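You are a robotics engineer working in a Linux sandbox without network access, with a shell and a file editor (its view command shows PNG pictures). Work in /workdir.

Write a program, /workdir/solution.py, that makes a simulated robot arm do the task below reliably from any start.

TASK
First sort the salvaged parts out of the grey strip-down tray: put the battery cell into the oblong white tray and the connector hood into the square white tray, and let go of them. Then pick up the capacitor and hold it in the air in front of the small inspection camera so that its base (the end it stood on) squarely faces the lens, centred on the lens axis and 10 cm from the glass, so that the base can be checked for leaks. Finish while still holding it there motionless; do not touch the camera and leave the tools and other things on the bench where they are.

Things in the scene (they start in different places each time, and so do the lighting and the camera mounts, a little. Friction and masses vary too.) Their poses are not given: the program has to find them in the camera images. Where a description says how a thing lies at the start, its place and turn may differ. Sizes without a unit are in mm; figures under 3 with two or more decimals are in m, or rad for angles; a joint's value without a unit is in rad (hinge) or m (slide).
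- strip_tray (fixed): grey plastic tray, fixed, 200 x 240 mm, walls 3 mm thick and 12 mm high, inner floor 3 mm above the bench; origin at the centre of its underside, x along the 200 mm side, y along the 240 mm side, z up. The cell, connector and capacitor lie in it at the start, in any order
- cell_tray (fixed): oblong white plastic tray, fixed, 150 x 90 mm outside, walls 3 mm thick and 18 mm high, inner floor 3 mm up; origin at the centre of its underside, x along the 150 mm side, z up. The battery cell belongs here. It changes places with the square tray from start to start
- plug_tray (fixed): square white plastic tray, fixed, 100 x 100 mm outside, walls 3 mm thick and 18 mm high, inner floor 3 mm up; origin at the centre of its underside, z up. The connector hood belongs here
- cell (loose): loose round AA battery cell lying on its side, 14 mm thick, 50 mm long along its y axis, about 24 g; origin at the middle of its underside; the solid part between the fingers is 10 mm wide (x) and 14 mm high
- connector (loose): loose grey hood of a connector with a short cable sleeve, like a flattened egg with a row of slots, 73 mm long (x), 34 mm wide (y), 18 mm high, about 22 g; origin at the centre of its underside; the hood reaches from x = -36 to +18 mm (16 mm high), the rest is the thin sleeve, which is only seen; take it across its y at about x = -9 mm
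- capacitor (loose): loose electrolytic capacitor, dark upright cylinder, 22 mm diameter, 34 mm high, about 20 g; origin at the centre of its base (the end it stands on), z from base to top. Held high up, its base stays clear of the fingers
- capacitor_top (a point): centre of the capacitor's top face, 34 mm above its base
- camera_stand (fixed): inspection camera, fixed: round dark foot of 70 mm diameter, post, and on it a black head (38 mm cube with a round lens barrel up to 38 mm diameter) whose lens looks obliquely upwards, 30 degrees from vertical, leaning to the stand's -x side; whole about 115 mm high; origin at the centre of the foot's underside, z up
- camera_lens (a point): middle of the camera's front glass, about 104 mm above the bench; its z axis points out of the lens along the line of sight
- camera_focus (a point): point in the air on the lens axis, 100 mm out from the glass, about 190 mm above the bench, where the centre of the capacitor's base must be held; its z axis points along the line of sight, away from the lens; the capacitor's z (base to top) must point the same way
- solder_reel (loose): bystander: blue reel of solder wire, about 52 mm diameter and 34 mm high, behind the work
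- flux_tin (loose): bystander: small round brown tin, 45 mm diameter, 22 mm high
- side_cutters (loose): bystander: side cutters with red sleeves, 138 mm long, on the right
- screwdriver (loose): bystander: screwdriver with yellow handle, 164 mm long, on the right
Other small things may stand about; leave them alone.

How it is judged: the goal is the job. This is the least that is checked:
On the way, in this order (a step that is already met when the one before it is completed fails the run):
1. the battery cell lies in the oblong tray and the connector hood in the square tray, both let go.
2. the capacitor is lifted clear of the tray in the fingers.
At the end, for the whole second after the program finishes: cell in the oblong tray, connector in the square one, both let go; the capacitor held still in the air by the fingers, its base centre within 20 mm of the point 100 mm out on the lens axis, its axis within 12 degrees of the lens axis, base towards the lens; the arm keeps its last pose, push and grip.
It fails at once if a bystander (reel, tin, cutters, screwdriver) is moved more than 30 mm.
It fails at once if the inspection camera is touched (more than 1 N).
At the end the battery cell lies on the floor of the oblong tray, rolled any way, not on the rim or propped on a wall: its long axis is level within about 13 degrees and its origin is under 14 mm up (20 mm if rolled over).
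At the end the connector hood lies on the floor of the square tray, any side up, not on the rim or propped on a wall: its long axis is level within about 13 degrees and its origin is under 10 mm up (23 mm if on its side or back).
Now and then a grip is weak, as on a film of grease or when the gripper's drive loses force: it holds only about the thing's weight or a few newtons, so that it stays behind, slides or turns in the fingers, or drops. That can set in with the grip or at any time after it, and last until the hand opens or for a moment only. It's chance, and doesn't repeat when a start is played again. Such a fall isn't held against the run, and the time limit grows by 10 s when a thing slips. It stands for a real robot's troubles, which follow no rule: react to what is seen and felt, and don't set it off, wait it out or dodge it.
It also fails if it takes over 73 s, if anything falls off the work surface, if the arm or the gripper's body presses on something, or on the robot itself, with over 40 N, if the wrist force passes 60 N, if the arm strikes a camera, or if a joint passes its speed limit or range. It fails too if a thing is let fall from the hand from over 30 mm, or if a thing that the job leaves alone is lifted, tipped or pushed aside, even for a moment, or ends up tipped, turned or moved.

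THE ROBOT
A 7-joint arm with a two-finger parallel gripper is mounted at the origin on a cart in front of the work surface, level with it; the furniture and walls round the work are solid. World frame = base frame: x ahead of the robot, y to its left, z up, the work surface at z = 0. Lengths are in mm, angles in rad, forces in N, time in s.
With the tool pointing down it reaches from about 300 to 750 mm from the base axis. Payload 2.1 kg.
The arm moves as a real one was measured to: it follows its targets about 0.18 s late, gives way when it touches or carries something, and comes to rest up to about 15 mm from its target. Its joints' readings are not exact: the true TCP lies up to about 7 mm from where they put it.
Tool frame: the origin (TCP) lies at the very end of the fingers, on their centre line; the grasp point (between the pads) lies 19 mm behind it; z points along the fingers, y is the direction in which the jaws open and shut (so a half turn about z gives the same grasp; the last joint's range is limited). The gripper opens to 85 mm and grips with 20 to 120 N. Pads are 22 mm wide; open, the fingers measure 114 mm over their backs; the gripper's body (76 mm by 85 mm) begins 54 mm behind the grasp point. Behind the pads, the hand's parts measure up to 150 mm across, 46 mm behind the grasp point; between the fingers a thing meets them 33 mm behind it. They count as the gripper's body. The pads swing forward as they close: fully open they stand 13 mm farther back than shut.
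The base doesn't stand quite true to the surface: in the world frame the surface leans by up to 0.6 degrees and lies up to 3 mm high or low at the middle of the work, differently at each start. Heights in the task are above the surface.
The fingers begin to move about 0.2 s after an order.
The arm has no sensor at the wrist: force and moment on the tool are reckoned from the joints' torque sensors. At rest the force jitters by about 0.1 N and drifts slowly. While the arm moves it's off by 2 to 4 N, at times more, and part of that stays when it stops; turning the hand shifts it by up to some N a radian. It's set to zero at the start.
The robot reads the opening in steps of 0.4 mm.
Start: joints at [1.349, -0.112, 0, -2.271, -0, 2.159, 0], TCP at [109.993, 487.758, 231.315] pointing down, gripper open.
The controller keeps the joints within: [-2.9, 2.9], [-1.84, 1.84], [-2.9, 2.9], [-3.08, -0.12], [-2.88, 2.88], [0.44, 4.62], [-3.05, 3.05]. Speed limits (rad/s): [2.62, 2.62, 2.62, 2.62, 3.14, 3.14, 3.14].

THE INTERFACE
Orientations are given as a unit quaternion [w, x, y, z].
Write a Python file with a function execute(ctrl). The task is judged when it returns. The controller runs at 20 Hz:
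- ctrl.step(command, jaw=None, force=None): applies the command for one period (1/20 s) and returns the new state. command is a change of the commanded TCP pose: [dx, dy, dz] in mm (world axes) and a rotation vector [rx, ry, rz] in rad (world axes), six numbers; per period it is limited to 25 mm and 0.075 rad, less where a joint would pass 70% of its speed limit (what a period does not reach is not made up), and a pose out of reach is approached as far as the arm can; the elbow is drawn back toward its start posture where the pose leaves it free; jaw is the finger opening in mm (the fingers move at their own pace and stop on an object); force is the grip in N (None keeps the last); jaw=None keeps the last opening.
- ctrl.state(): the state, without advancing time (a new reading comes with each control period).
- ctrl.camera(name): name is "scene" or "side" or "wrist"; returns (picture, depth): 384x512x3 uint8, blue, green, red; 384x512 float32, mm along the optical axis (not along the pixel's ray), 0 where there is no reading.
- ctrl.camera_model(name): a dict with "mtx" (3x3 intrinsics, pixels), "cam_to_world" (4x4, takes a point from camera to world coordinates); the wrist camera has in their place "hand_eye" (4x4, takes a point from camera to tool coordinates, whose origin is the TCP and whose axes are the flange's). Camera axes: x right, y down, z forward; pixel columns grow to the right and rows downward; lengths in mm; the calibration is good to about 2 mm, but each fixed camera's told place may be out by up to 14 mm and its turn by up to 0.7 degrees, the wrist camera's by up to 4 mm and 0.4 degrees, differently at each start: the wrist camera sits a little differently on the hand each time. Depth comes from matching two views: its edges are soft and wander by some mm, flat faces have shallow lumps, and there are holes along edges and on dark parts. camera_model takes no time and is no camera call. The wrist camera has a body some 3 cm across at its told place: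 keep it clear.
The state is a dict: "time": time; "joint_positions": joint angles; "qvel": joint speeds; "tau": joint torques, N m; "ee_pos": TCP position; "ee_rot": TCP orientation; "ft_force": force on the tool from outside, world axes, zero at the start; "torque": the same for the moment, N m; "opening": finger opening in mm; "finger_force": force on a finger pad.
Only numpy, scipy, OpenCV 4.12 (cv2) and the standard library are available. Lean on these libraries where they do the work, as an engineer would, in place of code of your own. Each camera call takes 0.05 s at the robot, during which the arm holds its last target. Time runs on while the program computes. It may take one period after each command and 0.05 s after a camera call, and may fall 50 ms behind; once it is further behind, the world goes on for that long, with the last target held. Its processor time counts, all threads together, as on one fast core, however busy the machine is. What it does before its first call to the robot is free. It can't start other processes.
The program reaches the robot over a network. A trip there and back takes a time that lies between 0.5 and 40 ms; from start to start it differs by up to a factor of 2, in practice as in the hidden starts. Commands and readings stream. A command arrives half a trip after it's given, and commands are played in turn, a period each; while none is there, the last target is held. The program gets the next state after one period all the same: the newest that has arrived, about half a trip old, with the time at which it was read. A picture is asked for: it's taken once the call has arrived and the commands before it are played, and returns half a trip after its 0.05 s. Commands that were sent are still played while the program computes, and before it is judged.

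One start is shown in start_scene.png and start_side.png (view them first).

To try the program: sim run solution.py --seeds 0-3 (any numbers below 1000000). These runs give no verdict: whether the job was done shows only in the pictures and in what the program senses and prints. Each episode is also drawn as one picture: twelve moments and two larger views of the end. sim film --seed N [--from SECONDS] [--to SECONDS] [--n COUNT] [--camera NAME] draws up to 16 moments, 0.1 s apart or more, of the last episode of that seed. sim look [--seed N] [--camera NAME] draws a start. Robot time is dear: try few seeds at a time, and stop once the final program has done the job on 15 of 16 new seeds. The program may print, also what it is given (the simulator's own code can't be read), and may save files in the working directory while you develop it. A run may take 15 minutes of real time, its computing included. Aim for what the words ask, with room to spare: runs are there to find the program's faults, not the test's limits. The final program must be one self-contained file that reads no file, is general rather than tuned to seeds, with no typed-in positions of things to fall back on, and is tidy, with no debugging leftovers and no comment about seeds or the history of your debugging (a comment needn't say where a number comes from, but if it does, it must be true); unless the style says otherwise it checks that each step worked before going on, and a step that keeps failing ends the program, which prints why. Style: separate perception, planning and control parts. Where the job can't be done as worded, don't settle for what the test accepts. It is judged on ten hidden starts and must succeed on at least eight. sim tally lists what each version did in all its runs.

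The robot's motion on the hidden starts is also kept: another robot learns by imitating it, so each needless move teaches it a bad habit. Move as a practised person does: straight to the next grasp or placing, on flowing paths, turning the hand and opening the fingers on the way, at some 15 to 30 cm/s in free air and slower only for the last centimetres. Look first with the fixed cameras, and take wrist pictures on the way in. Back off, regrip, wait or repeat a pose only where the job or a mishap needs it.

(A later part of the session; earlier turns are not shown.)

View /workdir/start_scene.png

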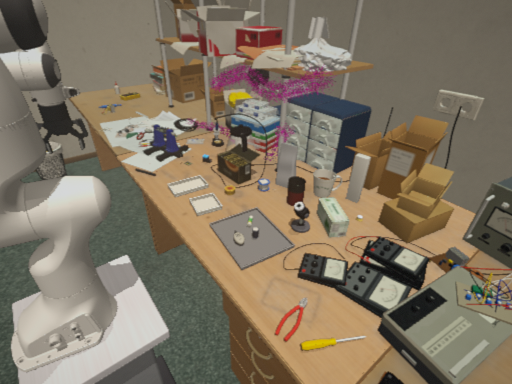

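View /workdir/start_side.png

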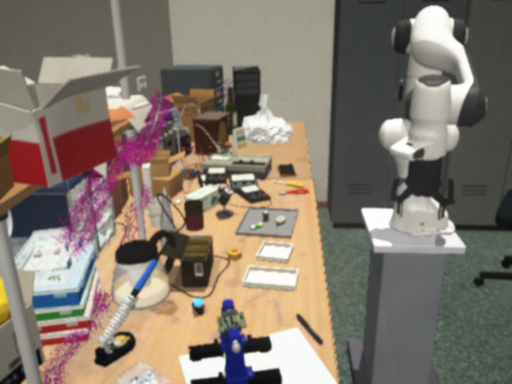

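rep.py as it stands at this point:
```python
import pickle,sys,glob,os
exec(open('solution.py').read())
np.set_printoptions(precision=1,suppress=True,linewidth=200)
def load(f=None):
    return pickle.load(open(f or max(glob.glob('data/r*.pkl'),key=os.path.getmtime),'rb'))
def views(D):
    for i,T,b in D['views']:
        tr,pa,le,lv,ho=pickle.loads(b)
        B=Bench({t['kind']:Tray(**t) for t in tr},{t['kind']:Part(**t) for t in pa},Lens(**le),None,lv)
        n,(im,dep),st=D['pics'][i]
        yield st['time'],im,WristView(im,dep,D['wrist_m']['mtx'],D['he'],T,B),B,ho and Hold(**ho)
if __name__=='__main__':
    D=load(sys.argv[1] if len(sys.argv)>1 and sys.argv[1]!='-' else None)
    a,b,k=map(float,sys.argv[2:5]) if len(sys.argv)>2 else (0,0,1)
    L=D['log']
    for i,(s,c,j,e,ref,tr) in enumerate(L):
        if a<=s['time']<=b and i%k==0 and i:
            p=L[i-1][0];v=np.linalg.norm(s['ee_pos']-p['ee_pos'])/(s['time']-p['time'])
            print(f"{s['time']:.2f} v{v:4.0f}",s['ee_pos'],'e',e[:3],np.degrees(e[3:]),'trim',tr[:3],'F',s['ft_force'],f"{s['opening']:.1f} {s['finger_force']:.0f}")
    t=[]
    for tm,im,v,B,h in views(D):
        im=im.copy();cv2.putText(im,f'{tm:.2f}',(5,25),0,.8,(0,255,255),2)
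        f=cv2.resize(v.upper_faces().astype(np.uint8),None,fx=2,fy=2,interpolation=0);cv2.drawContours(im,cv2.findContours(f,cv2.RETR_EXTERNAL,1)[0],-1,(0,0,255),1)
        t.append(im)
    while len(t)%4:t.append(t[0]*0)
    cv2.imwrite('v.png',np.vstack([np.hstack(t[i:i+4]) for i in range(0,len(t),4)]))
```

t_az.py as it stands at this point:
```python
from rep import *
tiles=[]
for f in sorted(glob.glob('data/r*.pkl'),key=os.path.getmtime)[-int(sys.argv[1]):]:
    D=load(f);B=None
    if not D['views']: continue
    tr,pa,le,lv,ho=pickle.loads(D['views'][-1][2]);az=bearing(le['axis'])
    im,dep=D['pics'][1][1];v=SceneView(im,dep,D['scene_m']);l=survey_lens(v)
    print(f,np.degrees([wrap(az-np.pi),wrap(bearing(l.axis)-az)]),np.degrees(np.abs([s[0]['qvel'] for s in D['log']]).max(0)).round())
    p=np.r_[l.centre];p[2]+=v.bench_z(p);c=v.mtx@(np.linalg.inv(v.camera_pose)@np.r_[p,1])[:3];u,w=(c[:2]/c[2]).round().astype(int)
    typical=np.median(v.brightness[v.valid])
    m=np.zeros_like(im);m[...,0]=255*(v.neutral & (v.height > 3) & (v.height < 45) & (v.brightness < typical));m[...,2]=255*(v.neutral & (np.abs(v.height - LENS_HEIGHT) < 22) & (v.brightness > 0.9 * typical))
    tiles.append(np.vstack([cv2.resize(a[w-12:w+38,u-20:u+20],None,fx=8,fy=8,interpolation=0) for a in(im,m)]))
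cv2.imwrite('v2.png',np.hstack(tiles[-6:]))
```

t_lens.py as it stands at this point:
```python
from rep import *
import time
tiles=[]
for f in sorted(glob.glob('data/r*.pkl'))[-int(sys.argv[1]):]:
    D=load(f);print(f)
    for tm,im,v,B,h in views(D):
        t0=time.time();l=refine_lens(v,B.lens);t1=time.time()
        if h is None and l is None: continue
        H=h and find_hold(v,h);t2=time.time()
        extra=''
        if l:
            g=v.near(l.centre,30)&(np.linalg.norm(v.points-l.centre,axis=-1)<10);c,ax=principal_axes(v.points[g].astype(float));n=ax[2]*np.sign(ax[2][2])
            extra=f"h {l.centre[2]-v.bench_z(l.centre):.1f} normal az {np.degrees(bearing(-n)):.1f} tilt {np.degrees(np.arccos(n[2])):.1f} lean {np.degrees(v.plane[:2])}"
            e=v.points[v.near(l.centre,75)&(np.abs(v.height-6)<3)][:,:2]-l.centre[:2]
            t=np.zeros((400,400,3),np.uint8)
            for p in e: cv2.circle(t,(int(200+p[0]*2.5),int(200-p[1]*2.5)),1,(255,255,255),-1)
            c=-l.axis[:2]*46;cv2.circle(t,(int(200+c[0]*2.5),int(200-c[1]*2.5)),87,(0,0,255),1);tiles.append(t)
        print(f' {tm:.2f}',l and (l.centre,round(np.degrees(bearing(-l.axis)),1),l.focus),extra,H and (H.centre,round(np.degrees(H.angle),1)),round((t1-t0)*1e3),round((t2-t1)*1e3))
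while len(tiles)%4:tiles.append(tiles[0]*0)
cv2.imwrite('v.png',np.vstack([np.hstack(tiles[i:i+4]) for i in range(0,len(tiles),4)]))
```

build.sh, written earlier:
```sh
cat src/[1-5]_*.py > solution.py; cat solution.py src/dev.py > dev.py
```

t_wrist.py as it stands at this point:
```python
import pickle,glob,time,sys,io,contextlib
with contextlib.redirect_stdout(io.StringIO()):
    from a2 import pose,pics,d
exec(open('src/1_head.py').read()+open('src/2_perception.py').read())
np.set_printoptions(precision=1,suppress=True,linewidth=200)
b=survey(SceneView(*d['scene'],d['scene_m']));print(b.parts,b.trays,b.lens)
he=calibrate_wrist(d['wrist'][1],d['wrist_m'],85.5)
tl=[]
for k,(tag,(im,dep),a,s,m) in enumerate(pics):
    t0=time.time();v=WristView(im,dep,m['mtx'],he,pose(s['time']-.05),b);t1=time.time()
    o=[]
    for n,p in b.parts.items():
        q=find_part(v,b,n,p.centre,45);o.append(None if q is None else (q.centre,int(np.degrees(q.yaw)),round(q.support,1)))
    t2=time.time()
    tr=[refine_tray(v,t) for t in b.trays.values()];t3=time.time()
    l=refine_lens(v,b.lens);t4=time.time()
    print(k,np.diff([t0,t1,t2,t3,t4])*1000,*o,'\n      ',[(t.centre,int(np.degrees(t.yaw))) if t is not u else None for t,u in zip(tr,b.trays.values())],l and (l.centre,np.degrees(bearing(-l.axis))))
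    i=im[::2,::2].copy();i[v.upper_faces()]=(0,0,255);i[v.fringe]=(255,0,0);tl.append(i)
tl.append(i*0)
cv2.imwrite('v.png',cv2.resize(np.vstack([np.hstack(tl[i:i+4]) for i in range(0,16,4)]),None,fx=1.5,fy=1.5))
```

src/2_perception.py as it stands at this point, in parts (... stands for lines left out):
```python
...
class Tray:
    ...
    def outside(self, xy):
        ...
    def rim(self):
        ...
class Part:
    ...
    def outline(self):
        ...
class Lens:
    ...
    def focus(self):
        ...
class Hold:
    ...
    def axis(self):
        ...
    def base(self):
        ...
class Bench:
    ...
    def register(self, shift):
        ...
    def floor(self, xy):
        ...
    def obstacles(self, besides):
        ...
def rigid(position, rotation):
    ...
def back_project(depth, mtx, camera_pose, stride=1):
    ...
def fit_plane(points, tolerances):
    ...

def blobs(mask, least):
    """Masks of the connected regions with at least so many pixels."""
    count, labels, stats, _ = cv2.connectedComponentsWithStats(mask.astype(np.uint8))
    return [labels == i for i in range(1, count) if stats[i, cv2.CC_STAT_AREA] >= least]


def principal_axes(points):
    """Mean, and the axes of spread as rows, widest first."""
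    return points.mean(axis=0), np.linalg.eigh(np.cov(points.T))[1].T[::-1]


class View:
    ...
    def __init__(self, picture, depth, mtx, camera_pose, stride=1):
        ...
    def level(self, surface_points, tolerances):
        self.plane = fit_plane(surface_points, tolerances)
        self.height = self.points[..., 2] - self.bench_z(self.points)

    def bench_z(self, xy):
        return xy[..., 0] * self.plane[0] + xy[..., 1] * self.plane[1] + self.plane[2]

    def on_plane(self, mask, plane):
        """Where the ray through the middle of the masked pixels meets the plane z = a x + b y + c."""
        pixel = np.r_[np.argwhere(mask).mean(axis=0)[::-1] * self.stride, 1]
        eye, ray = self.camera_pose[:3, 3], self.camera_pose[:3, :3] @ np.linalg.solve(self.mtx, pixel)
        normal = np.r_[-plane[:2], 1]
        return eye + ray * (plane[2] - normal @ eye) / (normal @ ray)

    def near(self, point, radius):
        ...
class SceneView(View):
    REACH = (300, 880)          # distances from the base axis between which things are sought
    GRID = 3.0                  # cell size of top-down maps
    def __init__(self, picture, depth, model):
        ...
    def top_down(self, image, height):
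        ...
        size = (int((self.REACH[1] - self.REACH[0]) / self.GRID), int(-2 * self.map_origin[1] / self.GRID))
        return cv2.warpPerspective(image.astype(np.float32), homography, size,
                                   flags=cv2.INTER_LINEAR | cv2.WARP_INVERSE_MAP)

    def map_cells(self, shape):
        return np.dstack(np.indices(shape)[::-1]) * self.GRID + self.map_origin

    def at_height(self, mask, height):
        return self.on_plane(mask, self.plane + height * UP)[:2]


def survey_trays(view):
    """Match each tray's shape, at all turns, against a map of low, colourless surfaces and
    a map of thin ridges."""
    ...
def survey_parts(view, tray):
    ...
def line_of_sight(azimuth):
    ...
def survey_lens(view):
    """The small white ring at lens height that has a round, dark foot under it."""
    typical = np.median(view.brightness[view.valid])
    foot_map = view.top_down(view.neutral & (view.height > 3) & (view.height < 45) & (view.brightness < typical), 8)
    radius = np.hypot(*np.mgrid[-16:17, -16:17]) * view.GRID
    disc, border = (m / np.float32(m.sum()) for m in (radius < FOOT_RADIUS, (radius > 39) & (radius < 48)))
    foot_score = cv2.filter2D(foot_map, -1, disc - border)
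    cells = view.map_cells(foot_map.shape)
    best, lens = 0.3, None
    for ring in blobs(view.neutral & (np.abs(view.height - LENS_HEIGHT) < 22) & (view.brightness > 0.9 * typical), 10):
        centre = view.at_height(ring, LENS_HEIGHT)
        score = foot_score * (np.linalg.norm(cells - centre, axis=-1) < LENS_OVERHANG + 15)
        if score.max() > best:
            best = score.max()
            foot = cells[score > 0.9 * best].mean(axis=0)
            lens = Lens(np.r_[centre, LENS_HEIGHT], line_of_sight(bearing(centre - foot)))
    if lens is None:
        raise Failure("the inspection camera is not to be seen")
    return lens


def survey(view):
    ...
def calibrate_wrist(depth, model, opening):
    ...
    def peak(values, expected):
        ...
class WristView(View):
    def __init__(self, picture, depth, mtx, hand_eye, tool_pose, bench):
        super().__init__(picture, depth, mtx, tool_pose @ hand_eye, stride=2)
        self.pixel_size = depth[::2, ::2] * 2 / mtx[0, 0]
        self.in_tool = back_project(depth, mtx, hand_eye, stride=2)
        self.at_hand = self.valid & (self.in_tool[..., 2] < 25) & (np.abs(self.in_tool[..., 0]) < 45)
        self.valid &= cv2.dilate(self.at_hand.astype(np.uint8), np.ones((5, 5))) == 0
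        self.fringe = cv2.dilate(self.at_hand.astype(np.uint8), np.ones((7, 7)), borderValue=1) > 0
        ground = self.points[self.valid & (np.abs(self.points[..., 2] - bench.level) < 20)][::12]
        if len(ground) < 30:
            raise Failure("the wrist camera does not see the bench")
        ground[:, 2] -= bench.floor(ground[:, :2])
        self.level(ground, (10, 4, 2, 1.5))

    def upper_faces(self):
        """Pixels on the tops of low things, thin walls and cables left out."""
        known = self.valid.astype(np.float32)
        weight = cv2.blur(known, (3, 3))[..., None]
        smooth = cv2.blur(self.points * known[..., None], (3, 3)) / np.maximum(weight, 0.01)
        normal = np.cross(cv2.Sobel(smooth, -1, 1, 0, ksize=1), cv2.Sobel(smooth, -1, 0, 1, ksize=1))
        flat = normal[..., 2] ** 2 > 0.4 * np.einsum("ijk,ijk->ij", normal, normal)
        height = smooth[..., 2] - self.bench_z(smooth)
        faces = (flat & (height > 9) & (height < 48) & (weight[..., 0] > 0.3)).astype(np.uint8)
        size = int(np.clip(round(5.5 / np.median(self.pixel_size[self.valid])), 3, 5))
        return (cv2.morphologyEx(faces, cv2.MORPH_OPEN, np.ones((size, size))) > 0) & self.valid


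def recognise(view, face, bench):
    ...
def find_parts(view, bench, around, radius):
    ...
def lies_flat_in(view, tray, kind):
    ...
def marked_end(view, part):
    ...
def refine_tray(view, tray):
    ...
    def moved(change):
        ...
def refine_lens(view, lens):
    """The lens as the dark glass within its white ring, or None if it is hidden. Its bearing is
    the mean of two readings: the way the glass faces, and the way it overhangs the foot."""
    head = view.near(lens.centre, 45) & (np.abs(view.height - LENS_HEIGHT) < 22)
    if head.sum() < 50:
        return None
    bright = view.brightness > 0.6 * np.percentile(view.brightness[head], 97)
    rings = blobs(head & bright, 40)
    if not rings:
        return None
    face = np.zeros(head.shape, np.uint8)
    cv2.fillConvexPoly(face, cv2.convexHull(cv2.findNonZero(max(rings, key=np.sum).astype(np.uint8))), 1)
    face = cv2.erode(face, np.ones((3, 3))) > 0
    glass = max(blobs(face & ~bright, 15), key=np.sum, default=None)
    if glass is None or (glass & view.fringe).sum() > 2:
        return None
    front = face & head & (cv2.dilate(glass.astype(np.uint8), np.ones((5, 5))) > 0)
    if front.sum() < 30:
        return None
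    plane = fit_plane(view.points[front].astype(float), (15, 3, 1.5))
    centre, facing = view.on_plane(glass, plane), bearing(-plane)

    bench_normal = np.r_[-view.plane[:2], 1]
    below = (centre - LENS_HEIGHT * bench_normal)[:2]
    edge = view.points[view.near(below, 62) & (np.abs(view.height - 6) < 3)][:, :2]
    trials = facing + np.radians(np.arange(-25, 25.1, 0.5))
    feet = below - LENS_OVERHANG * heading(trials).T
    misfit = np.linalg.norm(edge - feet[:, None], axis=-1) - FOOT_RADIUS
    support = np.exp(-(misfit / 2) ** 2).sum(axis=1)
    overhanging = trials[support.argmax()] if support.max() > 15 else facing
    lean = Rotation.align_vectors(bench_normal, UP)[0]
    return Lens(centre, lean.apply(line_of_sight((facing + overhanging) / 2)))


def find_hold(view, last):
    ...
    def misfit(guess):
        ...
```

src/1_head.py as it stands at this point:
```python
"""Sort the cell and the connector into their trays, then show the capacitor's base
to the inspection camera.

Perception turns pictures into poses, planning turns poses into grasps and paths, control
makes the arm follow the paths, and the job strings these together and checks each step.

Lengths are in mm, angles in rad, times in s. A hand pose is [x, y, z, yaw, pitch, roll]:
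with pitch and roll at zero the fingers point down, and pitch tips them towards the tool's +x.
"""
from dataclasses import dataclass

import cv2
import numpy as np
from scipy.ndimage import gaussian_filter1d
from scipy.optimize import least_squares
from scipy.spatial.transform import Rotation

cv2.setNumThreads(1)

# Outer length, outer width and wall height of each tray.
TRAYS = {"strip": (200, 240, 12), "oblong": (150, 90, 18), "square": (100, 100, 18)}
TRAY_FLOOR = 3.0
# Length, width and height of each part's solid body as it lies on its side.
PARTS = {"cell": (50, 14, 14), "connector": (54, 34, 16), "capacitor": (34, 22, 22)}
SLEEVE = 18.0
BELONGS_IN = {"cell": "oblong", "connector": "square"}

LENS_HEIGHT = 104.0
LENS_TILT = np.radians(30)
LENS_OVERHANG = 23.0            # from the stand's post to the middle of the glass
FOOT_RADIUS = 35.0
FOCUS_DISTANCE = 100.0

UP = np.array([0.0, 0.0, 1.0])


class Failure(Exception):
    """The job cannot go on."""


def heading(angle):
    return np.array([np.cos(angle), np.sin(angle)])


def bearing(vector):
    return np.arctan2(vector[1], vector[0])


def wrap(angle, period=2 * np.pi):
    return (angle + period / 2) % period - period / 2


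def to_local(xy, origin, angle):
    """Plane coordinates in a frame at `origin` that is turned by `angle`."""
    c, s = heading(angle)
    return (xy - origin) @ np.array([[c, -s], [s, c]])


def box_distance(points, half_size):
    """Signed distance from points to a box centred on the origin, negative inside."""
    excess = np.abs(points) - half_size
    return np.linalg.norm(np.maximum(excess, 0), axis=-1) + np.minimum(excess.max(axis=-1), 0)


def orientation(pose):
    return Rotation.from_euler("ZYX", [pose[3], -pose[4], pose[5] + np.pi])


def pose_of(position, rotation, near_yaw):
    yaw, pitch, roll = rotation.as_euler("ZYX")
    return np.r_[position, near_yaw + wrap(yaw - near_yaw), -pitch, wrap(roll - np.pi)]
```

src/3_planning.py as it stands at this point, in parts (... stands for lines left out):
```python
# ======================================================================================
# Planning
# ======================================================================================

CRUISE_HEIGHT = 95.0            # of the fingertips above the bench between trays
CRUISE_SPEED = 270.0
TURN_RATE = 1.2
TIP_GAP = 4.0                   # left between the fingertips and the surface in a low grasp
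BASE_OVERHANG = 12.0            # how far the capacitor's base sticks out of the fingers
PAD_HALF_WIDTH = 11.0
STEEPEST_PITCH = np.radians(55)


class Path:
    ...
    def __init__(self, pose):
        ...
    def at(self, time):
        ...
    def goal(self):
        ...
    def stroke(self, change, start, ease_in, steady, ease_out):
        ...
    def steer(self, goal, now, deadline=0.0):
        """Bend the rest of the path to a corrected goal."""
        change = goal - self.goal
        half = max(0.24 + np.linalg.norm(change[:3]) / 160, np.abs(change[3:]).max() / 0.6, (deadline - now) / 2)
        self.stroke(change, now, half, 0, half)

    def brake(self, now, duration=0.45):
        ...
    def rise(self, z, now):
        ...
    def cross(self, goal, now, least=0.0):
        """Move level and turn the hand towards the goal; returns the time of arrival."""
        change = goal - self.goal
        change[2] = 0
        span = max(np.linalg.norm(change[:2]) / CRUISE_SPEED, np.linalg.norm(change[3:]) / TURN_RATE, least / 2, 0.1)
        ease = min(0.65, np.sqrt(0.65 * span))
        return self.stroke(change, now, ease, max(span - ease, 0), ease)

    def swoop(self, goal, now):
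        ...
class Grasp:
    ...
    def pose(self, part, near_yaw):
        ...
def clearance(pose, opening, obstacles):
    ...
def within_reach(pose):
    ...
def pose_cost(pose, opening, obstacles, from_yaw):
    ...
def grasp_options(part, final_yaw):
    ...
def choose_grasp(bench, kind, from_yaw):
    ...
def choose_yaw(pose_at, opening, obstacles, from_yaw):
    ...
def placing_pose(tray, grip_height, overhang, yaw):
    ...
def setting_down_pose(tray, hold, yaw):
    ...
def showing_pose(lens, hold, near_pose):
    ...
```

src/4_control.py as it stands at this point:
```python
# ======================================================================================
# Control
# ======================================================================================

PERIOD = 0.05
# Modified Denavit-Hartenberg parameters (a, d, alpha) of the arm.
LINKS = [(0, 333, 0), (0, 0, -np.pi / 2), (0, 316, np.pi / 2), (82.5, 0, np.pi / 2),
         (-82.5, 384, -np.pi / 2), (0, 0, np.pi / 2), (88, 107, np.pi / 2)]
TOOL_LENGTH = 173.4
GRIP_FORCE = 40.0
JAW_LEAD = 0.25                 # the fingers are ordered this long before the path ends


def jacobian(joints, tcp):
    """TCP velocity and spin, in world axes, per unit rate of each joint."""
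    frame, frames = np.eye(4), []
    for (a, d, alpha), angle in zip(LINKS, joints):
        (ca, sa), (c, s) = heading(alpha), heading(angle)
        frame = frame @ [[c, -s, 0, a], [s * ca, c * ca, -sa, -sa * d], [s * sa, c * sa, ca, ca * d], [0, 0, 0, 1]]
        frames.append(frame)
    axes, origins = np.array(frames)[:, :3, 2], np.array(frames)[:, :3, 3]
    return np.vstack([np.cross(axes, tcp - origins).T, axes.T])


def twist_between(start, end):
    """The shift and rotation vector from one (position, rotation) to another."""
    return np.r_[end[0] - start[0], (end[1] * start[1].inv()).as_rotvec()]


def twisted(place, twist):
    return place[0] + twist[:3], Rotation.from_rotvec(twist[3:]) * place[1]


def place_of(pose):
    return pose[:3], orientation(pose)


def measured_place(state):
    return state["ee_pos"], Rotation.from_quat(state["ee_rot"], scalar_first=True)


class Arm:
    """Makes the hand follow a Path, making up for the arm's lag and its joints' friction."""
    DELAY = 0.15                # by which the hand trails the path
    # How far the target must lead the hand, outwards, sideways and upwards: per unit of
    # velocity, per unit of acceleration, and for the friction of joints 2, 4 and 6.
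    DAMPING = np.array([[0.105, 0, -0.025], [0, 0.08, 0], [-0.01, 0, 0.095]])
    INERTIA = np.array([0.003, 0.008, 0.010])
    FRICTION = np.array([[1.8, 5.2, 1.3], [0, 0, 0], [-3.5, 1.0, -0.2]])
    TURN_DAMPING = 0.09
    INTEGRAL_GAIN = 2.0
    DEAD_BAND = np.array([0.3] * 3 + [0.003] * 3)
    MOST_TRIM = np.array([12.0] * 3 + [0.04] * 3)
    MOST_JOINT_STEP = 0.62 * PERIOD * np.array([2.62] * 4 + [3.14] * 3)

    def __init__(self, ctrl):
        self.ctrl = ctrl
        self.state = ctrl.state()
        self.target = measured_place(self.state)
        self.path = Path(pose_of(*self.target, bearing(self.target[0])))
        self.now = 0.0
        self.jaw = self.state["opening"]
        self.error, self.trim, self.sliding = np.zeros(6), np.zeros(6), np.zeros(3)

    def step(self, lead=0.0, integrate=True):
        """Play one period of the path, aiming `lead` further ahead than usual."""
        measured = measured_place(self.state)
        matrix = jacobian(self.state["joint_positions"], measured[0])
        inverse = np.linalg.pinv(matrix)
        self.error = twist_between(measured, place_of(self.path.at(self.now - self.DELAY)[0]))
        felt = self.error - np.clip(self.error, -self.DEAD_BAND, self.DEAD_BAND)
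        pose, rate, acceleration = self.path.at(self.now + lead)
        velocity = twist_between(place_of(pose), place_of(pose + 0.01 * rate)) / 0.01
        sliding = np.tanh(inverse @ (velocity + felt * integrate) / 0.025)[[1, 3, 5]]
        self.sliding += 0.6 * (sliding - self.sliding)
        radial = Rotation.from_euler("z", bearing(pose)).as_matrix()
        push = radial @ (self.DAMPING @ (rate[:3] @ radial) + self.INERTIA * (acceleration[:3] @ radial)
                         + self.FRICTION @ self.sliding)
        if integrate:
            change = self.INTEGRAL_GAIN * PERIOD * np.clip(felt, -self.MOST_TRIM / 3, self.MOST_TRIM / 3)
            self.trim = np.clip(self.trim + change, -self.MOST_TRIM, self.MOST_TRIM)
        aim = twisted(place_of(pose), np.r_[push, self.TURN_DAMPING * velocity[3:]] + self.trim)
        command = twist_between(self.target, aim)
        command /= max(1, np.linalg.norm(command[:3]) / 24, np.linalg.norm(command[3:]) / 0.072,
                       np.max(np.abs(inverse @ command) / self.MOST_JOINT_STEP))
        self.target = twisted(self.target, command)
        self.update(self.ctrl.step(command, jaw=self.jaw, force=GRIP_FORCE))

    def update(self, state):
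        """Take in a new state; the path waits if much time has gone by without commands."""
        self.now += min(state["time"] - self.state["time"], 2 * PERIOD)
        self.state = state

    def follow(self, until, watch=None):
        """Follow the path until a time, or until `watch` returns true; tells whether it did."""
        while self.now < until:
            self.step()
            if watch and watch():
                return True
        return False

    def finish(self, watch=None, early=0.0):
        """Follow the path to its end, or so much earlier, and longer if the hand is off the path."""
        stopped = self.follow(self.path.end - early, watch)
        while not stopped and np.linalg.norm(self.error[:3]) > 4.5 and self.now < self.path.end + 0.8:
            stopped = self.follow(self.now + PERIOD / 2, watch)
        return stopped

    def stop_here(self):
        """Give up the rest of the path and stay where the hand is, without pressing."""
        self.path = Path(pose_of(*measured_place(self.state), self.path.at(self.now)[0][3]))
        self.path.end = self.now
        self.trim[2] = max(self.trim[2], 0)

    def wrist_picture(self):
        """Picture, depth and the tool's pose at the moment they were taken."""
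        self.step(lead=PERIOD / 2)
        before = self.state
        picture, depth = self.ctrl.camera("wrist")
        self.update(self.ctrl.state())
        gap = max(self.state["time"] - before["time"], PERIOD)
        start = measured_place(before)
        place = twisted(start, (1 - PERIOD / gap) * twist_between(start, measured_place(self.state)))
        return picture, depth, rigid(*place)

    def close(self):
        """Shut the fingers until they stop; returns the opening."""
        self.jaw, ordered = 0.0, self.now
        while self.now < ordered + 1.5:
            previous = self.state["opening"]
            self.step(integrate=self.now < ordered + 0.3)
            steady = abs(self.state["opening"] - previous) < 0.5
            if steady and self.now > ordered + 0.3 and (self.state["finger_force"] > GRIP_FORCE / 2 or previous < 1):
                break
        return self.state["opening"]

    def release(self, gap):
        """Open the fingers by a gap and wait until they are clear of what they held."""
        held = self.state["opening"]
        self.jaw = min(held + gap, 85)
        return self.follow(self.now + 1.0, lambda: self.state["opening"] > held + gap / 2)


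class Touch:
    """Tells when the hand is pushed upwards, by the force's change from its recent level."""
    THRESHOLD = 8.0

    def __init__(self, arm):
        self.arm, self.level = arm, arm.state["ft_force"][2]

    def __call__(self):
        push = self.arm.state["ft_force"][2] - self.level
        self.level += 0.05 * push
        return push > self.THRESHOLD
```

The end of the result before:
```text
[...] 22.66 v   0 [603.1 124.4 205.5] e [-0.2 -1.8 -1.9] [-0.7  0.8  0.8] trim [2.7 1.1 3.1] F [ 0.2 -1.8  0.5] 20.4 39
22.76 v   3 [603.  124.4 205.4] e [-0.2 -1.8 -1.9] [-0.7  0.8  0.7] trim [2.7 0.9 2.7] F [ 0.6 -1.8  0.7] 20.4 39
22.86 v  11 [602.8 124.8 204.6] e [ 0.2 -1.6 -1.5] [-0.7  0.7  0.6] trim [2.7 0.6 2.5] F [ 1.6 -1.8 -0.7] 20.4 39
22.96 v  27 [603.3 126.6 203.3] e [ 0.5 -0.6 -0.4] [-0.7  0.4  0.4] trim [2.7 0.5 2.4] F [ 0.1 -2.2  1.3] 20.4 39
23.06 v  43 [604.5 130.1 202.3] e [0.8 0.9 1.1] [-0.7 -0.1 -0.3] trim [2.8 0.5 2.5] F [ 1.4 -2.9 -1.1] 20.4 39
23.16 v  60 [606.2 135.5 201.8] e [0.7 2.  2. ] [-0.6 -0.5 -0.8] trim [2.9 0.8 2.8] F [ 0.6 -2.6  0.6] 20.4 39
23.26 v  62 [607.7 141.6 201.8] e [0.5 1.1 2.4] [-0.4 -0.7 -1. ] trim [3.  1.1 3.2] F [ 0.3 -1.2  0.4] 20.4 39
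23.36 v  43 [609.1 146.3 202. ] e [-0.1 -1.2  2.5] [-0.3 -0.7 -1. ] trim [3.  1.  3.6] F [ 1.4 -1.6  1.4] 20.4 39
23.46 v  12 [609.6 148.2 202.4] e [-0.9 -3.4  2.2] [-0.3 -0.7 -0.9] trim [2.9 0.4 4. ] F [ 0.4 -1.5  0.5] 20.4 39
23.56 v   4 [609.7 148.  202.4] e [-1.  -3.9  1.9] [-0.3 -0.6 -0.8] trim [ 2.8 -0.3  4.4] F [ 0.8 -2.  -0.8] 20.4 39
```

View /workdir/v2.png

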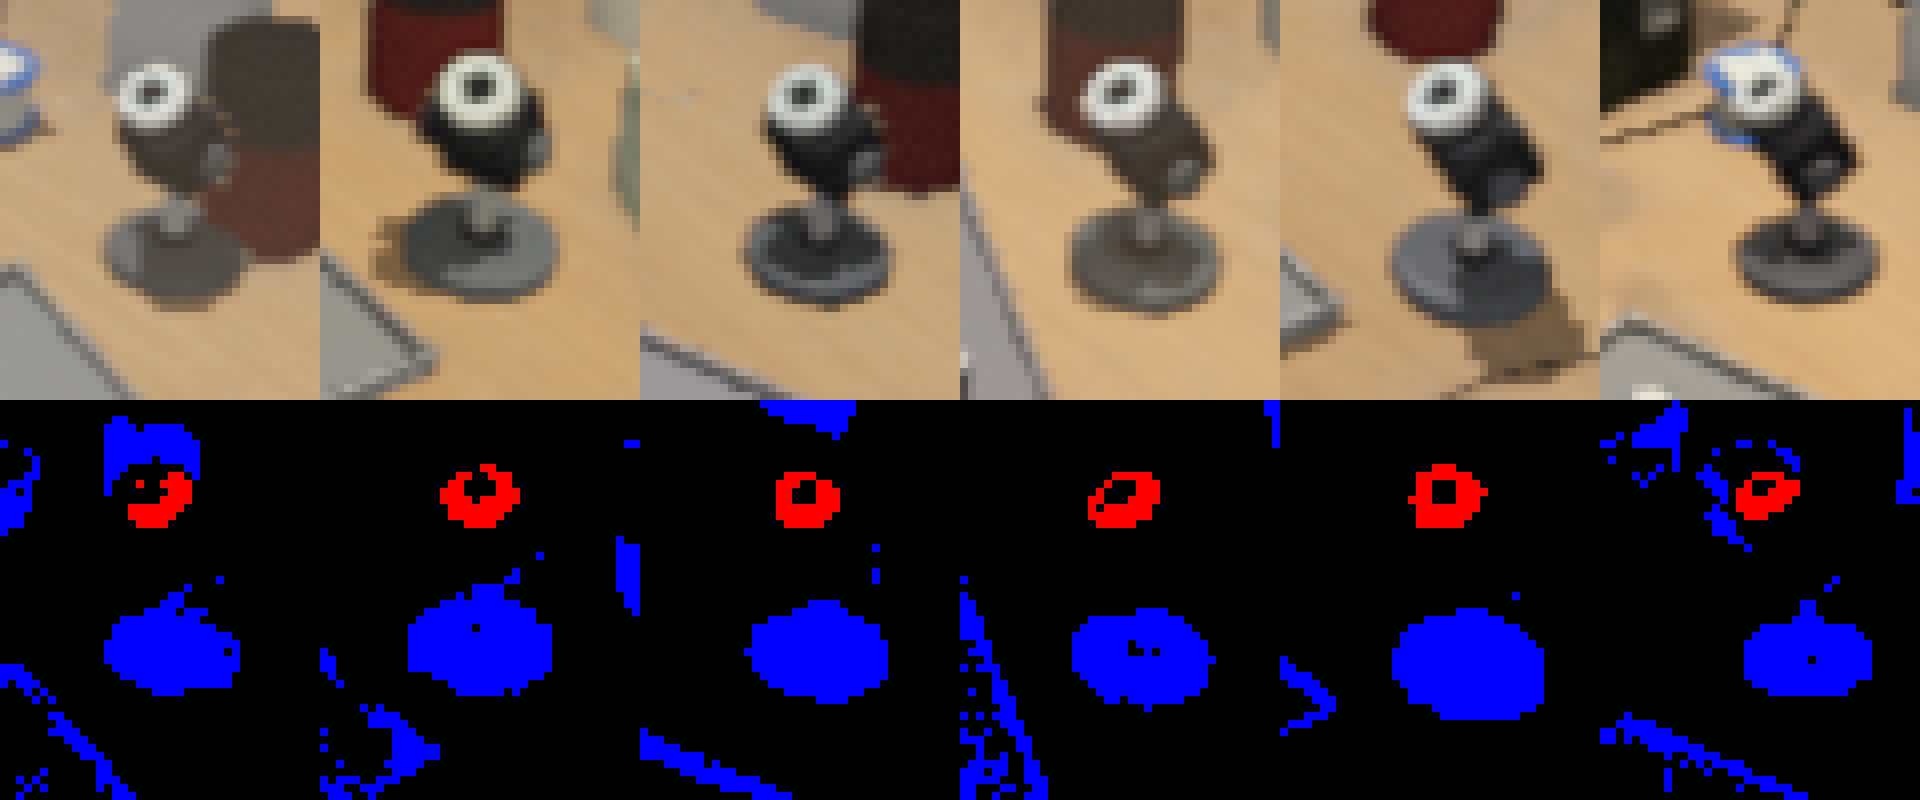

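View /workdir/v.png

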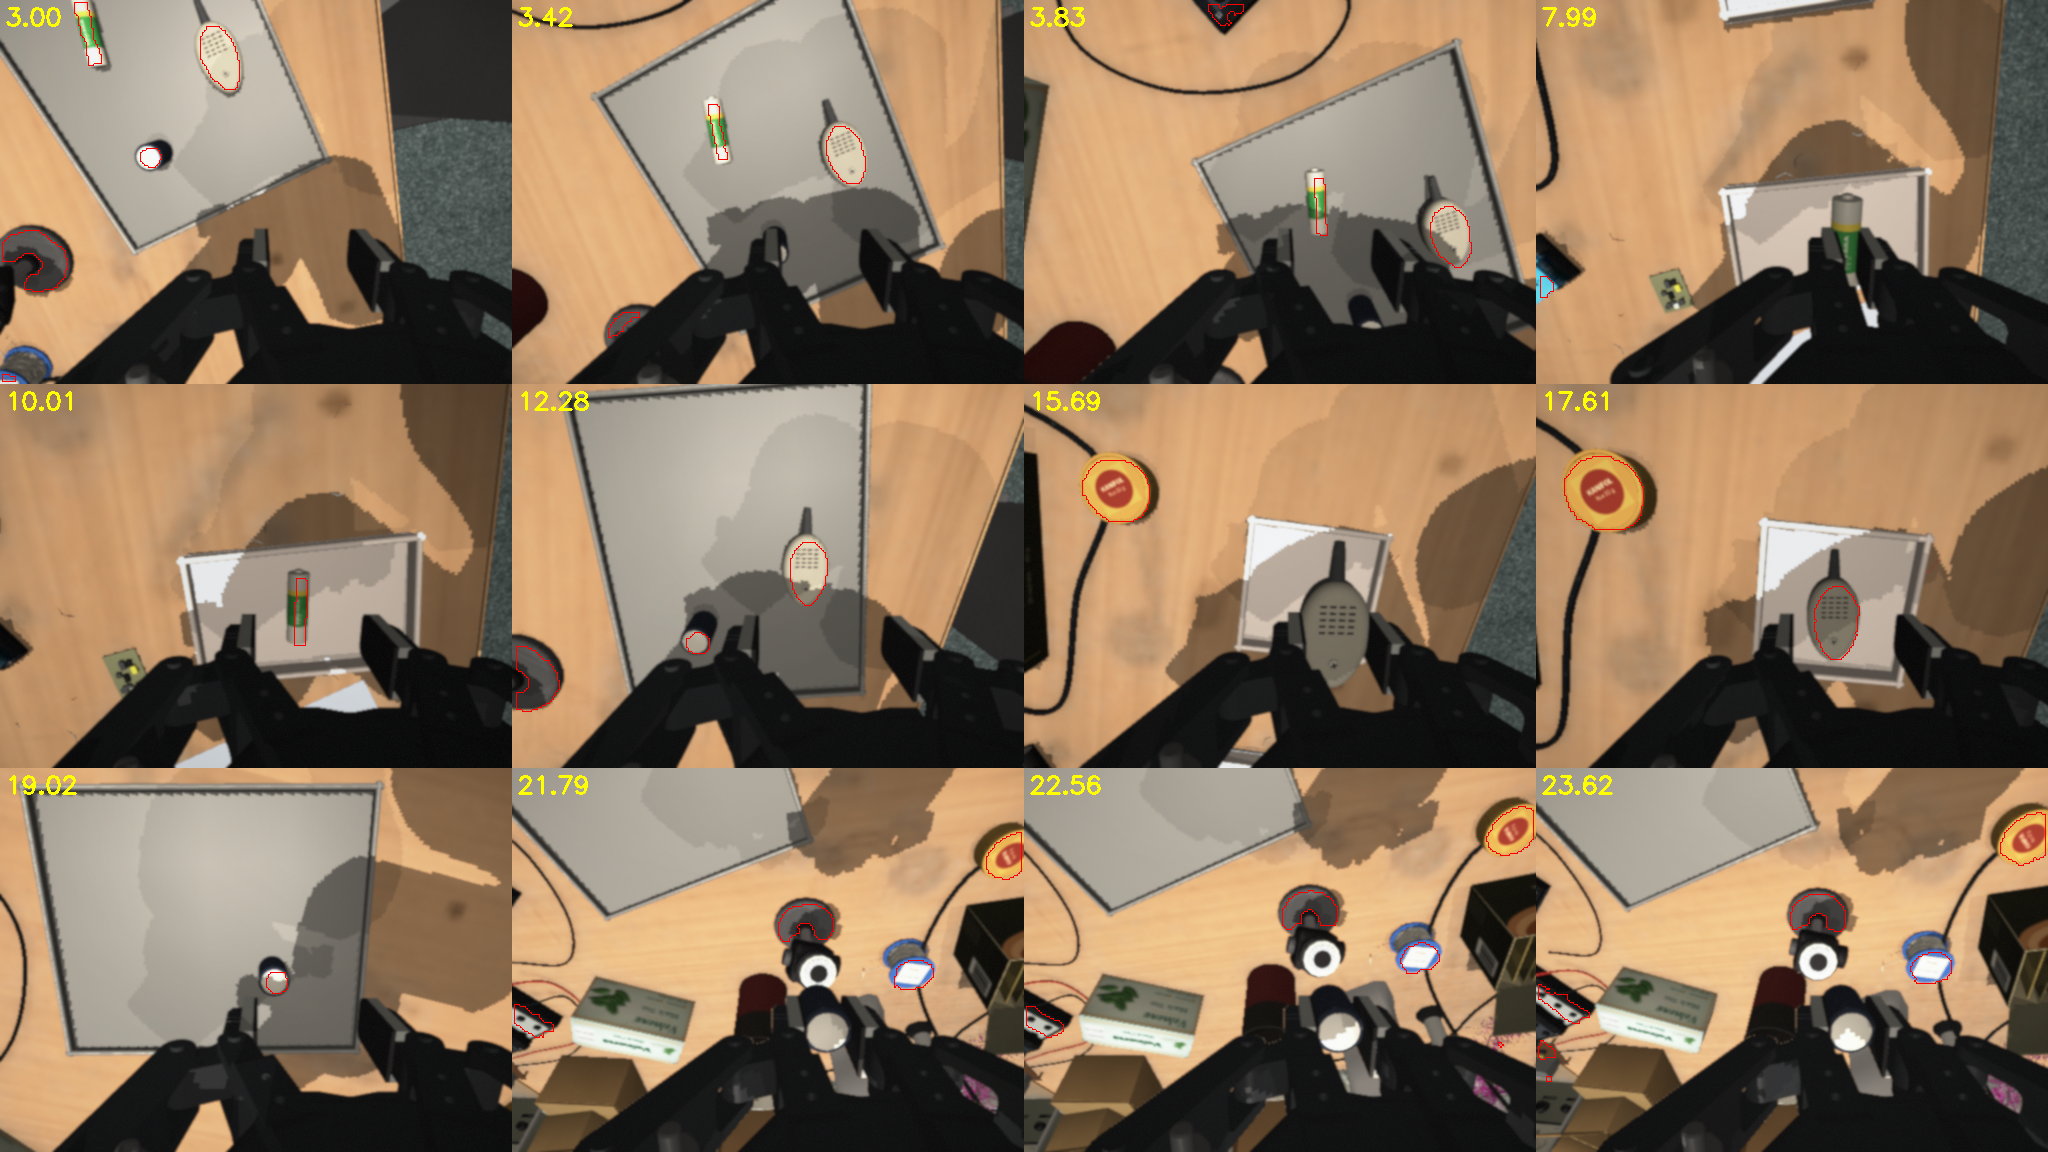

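```bash
cd /workdir; python3 - <<'E'
from rep import *
np.set_printoptions(precision=2)
for f in ('data/r215577834.pkl','data/r215583155.pkl'):
    L=load(f)['log'];v=np.abs([s[0]['qvel'] for s in L]);k=v[:,4].argmax();print(v[:,6].argmax(),k)
    for s,c,j,e,ref,tr in L[k-14:k+22:2]: print(round(s['time'],2),s['joint_positions'],s['qvel'],np.degrees(ref[3:]).round(),np.linalg.svd(jacobian(s['joint_positions'],s['ee_pos'])*np.r_[[.001]*3,1,1,1][:,None])[1][-1].round(3))
E
```

```text
378 378
19.48 [-0.03  0.09 -0.04 -2.3   0.37  2.9  -0.5 ] [-0.03 -0.    0.03  0.02  0.    0.    0.  ] [ 6. 29. -0.] 0.126
19.57 [-0.03  0.09 -0.04 -2.3   0.37  2.9  -0.5 ] [-0.04 -0.    0.03  0.   -0.    0.   -0.  ] [ 6. 29. -0.] 0.126
19.74 [-0.04  0.09 -0.04 -2.3   0.37  2.89 -0.5 ] [-0.03  0.    0.02 -0.    0.   -0.01 -0.01] [ 6. 29. -0.] 0.126
19.84 [-0.04  0.09 -0.03 -2.3   0.37  2.89 -0.5 ] [-0.02 -0.    0.02  0.   -0.01 -0.01  0.  ] [ 6. 29. -0.] 0.127
19.94 [-0.04  0.09 -0.03 -2.3   0.36  2.89 -0.5 ] [ 0.   -0.    0.   -0.   -0.23 -0.    0.  ] [ 6. 29. -0.] 0.127
20.04 [-0.04  0.09 -0.03 -2.3   0.31  2.89 -0.47] [-0.   -0.   -0.   -0.   -0.91  0.    0.75] [ 6. 29. -0.] 0.129
20.14 [-0.04  0.09 -0.04 -2.3   0.17  2.89 -0.35] [ 0.14  0.   -0.13 -0.01 -1.71 -0.    1.62] [ 6. 29. -2.] 0.134
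20.24 [-0.01  0.09 -0.06 -2.3  -0.02  2.89 -0.16] [ 0.29 -0.   -0.23 -0.   -1.99 -0.    1.99] [ 6. 29. -4.] 0.136
20.34 [ 0.02  0.09 -0.08 -2.3  -0.2   2.89  0.03] [ 0.29 -0.   -0.19 -0.01 -1.49  0.    1.58] [ 6. 29. -6.] 0.134
20.44 [ 0.04  0.09 -0.09 -2.3  -0.31  2.89  0.14] [ 0.17 -0.   -0.09 -0.   -0.66  0.    0.78] [ 6. 29. -8.] 0.13
20.54 [ 0.05  0.09 -0.1  -2.3  -0.34  2.89  0.19] [ 0.04  0.   -0.02 -0.   -0.06 -0.    0.13] [  6.  29. -10.] 0.129
20.64 [ 0.05  0.09 -0.1  -2.3  -0.34  2.89  0.19] [-0.    0.   -0.03  0.    0.   -0.    0.  ] [  6.  29. -10.] 0.129
405 406
20.82 [ 0.22  0.29 -0.14 -2.28  0.09  2.58 -0.18] [-0.01 -0.49  0.   -0.05 -0.11 -0.37  0.06] [11.  0.  0.] 0.21
20.93 [ 0.22  0.24 -0.13 -2.29  0.08  2.54 -0.17] [-0.   -0.5   0.02 -0.05 -0.1  -0.24  0.22] [11.  0. -0.] 0.21
21.02 [ 0.22  0.19 -0.13 -2.29  0.07  2.53 -0.13] [-0.   -0.48  0.07 -0.07 -0.11  0.01  0.41] [10.  2.  0.] 0.21
21.12 [ 0.22  0.14 -0.12 -2.3   0.05  2.53 -0.08] [ 0.01 -0.44  0.11 -0.08 -0.21  0.1   0.68] [ 8.  4. -0.] 0.21
21.23 [ 0.22  0.1  -0.11 -2.31  0.02  2.56  0.01] [ 0.09 -0.4   0.1  -0.17 -0.46  0.51  1.06] [6. 7. 0.] 0.211
21.32 [ 0.24  0.06 -0.1  -2.33 -0.05  2.63  0.13] [ 0.12 -0.3   0.11 -0.24 -0.89  0.74  1.53] [ 3. 12. -0.] 0.209
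21.43 [ 0.25  0.04 -0.09 -2.36 -0.16  2.7   0.31] [ 0.1  -0.18  0.12 -0.21 -1.39  0.73  1.96] [ 0. 16.  0.] 0.195
21.52 [ 0.26  0.03 -0.08 -2.37 -0.31  2.77  0.52] [ 0.06 -0.06  0.1  -0.11 -1.59  0.52  2.06] [-3. 21. -0.] 0.17
21.62 [ 0.26  0.02 -0.07 -2.38 -0.46  2.81  0.71] [ 0.04 -0.    0.07 -0.01 -1.32  0.26  1.68] [-6. 25.  0.] 0.15
21.73 [ 0.26  0.02 -0.06 -2.38 -0.57  2.83  0.84] [ 0.02  0.    0.04  0.   -0.73  0.12  0.97] [-7. 28. -0.] 0.139
21.89 [ 0.26  0.03 -0.06 -2.37 -0.61  2.83  0.91] [-0.    0.04 -0.    0.06  0.01 -0.    0.04] [-9. 30. -0.] 0.134
21.99 [ 0.26  0.03 -0.06 -2.37 -0.61  2.83  0.91] [-0.    0.01 -0.    0.04  0.   -0.   -0.  ] [-9. 30.  0.] 0.134
22.09 [ 0.26  0.03 -0.06 -2.36 -0.61  2.83  0.91] [ 0.    0.    0.    0.03  0.01 -0.    0.  ] [-9. 30. -0.] 0.135
22.19 [ 0.26  0.03 -0.06 -2.36 -0.61  2.83  0.91] [-0.    0.02  0.    0.04  0.12 -0.    0.  ] [-9. 30. -0.] 0.135
22.29 [ 0.26  0.03 -0.06 -2.36 -0.59  2.83  0.91] [-0.    0.03  0.    0.03  0.09  0.   -0.02] [-9. 29. -0.] 0.135
22.39 [ 0.26  0.04 -0.06 -2.35 -0.59  2.83  0.91] [ 0.    0.    0.   -0.    0.01 -0.    0.  ] [-9. 29. -0.] 0.136
22.49 [ 0.26  0.04 -0.06 -2.35 -0.59  2.83  0.91] [-0.    0.    0.   -0.    0.01 -0.   -0.02] [-9. 29. -0.] 0.136
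22.66 [ 0.26  0.04 -0.06 -2.35 -0.59  2.83  0.9 ] [ 0.    0.   -0.   -0.    0.02 -0.   -0.03] [-9. 29. -0.] 0.136
```

```bash
cd /workdir; python3 - <<'E'
s=open('src/2_perception.py').read()
s=s.replace('''        """Where the ray through the middle of the masked pixels meets the plane z = a x + b y + c."""
        pixel = np.r_[np.argwhere(mask).mean(axis=0)[::-1] * self.stride, 1]
''','''        """Where the ray through the middle of the weighted pixels meets the plane z = a x + b y + c."""
        pixel = np.r_[np.array(center_of_mass(weights))[::-1] * self.stride, 1]
''').replace("def on_plane(self, mask, plane)","def on_plane(self, weights, plane)")
s=s.replace('''    def at_height(self, mask, height):
        return self.on_plane(mask,''','''    def at_height(self, weights, height):
        return self.on_plane(weights,''')
s=s.replace('''def principal_axes''','''def grown(mask, size):
    return cv2.dilate(mask.astype(np.uint8), np.ones((size, size))) > 0


def hull(mask):
    return cv2.fillConvexPoly(np.zeros(mask.shape, np.uint8), cv2.convexHull(cv2.findNonZero(mask.astype(np.uint8))), 1) > 0


def principal_axes''')
s=s.replace('''        centre = view.at_height(ring, LENS_HEIGHT)
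''','''        pit = pits * hull(ring)
        if pit.max() < 0.2 * typical:
            continue
        centre = view.at_height(pits * grown(pit == pit.max(), 3), LENS_HEIGHT)
''').replace('''    best, lens = 0.3, None
''','''    pits = cv2.morphologyEx(view.brightness, cv2.MORPH_BLACKHAT, np.ones((5, 5)))
    best, lens = 0.3, None
''').replace("The small white ring at lens height that has a round, dark foot under it.","The dark spot in a small white ring at lens height that has a round, dark foot under it.")
a=s.index("    rings = blobs(head & bright, 40)");b=s.index("    if front.sum() < 30")
s=s[:a]+'''    spots = [spot for spot in blobs(~bright, 12) if spot.sum() < 120 and (spot & head).sum() > 4]
    glass = max(spots, key=lambda spot: (grown(spot, 5) & head & bright).sum(), default=None)
    if glass is None:
        return None
    front = grown(glass, 5) & head
'''+s[b:]
s=s.replace("self.valid &= cv2.dilate(self.at_hand.astype(np.uint8), np.ones((5, 5))) == 0","self.valid &= ~grown(self.at_hand, 5)")
s=s.replace("normal[..., 2] ** 2 > 0.4 *","normal[..., 2] ** 2 > 0.33 *")
s=s.replace("round(5.5 / np.median(self.pixel_size[self.valid])), 3, 5))","round(5 / np.median(self.pixel_size[self.valid])), 3, 4))")
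s=s.replace('''        return (cv2.morphologyEx(faces, cv2.MORPH_OPEN, np.ones((size, size))) > 0) & self.valid''','''        return binary_opening(faces, np.ones((size, size))) & self.valid''')
s=s.replace("faces = (flat & (height > 9) & (height < 48) & (weight[..., 0] > 0.3)).astype(np.uint8)","faces = flat & (height > 9) & (height < 48) & (weight[..., 0] > 0.3)")
open('src/2_perception.py','w').write(s)
s=open('src/1_head.py').read().replace("import gaussian_filter1d","import binary_opening, center_of_mass, gaussian_filter1d");open('src/1_head.py','w').write(s)

s=open('src/3_planning.py').read()
s=s.replace("TURN_RATE = 1.2\n","TURN_RATES = np.array([1.2, 0.55, 0.3])     # yaw, pitch, roll; tilting is slow, as the wrist is then near straight\n")
s=s.replace("np.abs(change[3:]).max() / 0.6,","np.max(np.abs(change[3:]) / TURN_RATES) * 1.5,")
s=s.replace("np.linalg.norm(change[3:]) / TURN_RATE,","np.linalg.norm(change[3:] / TURN_RATES),")
open('src/3_planning.py','w').write(s)
s=open('src/4_control.py').read()
s=s.replace("    MOST_TRIM = np.array([12.0] * 3 + [0.04] * 3)\n","    MOST_ERROR = np.array([4.0] * 3 + [0.02] * 3)       # more than this does not speed up the integral\n    MOST_TRIM = np.array([20.0] * 3 + [0.15] * 3)\n")
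s=s.replace("np.clip(felt, -self.MOST_TRIM / 3, self.MOST_TRIM / 3)","np.clip(felt, -self.MOST_ERROR, self.MOST_ERROR)")
open('src/4_control.py','w').write(s)
E
sh build.sh; python3 t_az.py 6; python3 t_lens.py 4 | sed 's/array//g;s/np.float64//g'
cat > mkdrop.sh <<'E'
# usage: mkdrop.sh kind condition  -> drop.py
cat dev.py > drop.py
cat >> drop.py <<F
def hook(job,r):
    st={'n':0,'kind':None,'armed':True,'from':None}
    close=job.arm.close; pick=job.pick; step=r.c.step
    def p(kind):
        st['kind']=None; o=pick(kind); st['kind']=kind; st['from']=o.copy(); return o
    job.pick=p
    class C:
        def __getattr__(s,k): return getattr(c0,k)
        def step(s,cmd,jaw=None,force=None):
            if st['kind']=='$1' and st['armed']:
                pos=job.arm.state['ee_pos']; up=pos[2]-st['from'][2]; far=np.linalg.norm(pos[:2]-st['from'][:2])
                if $2: st['armed']=False; st['n']=${3:-7}; print('DROP at',job.arm.state['time'],pos)
            if st['n']>0: st['n']-=1; jaw=job.held_width+10
            return c0.step(cmd,jaw=jaw,force=force)
    c0=r.c; r.c=C()
F
E
sh mkdrop.sh capacitor "up>25"; sim run drop.py --seeds 2-3
```

```text
data/r215211065.pkl [10.5 -4.8] [33. 37. 18. 43. 72. 48. 81.]
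data/r215433553.pkl [23.9  1.4] [33. 32. 22. 26. 70. 20. 81.]
data/r215576388.pkl [ 7.6 -3.5] [26. 32. 18. 47. 61. 33. 54.]
data/r215577834.pkl [-13.9  -0.6] [ 25.  33.  22.  29. 114.  49. 114.]
data/r215579210.pkl [-16.7  -1.1] [28. 31. 16. 43. 82. 43. 78.]
data/r215583155.pkl [-20.3 -12.4] [ 29.  35.  21.  48.  91.  44. 119.]
data/r215576388.pkl
 20.35 (([672.4,   5.5, 107.6]), (7.6), ([621. ,  -1.4, 193.1])) h 103.9 normal az 6.5 tilt 31.7 lean [ 1.4 -0.6] (([-0.9,  0. , -6.6]), (-2.0)) 9 28
 21.27 (([673.2,   6.4, 108.2]), (9.4), ([621.8,  -2.1, 193.6])) h 104.0 normal az 8.9 tilt 31.2 lean [ 1.5 -0.5] (([-0.9,  0. , -6.5]), (-2.1)) 6 17
data/r215577834.pkl
 18.93 (([697.6, -43.5, 112.1]), (-13.0), ([647.8, -32. , 198. ])) h 103.9 normal az -12.5 tilt 32.2 lean [ 0.6 -0.9] (([-1.,  0., -5.]), (-0.8)) 7 19
 19.69 (([697.7, -43.7, 112.1]), (-14.0), ([648.2, -31.4, 198. ])) h 104.0 normal az -14.7 tilt 31.5 lean [ 0.5 -0.8] (([-1. ,  0. , -4.9]), (-0.5)) 7 17
 20.75 (([698.1, -41.2, 112.2]), (-12.8), ([648.4, -29.9, 198.2])) h 104.0 normal az -13.6 tilt 30.0 lean [ 0.5 -0.6] (([-0.9,  0. , -4.9]), (-0.6)) 6 15
data/r215579210.pkl
 19.43 (([648.8, -91.6, 107.9]), (-16.7), ([599.8, -76.9, 193.9])) h 104.1 normal az -16.2 tilt 30.4 lean [0.8 0.1] (([-1. ,  0. , -4.9]), (-1.4)) 6 19
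 20.39 (([648.8, -90.8, 107.5]), (-16.6), ([599.8, -76.2, 193.5])) h 104.1 normal az -18.3 tilt 31.0 lean [0.9 0.3] (([-1. ,  0. , -4.9]), (-1.2)) 7 16
data/r215583155.pkl
 21.79 (([661.1, 124.9, 108.7]), (-19.2), ([613.1, 141.6, 194.8])) h 104.0 normal az -20.0 tilt 30.1 lean [0.8 0.5] (([-0.6,  0. , -6.4]), (-1.0)) 4 10
 22.56 (([661.2, 124.9, 108.9]), (-20.1), ([613.5, 142.3, 195. ])) h 104.1 normal az -21.4 tilt 30.1 lean [0.8 0.5] (([-0.4,  0. , -6.3]), (-0.9)) 4 13
 23.62 (([661.7, 124.7, 108.9]), (-19.6), ([613.8, 141.8, 195. ])) h 104.1 normal az -20.7 tilt 31.8 lean [0.8 0.5] (([-0.6,  0. , -6.3]), (-1.0)) 6 10
seed 2: ran (31.48 s, 0.58 s of it while the program computed)
  peaks (forces smoothed over 0.04 s; joint_speed as a share of its limit): {'wrist_N': 5.13, 'joint_speed': 0.31}
  printed:
    9.4 s: the cell is not where it was expected
    DROP at 19.9917 [477.7  91.1  46.6]
    20.7 s: the capacitor slipped out of the fingers
    stopped: the capacitor is lost: it is nowhere to be seen
    data/r215783467.pkl
seed 3: ran (40.49 s, 0.66 s of it while the program computed)
  peaks (forces smoothed over 0.04 s; joint_speed as a share of its limit): {'wrist_N': 5.74, 'joint_speed': 0.71}
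  printed:
    DROP at 19.3333 [450.  -34.7  41.3]
    20.1 s: the capacitor slipped out of the fingers
    22.7 s: the capacitor is not where it was expected
    28.0 s: the capacitor is not where it was expected
    33.4 s: the capacitor is not where it was expected
    39.1 s: the capacitor is not where it was expected
    stopped: 5 attempts went wrong; in the last, the capacitor is not where it was expected
    data/r215795852.pkl
seed 2 drawn, picture: /workdir/pics/film_21_2.png
seed 3 drawn, picture: /workdir/pics/film_21_3.png
2 run
```

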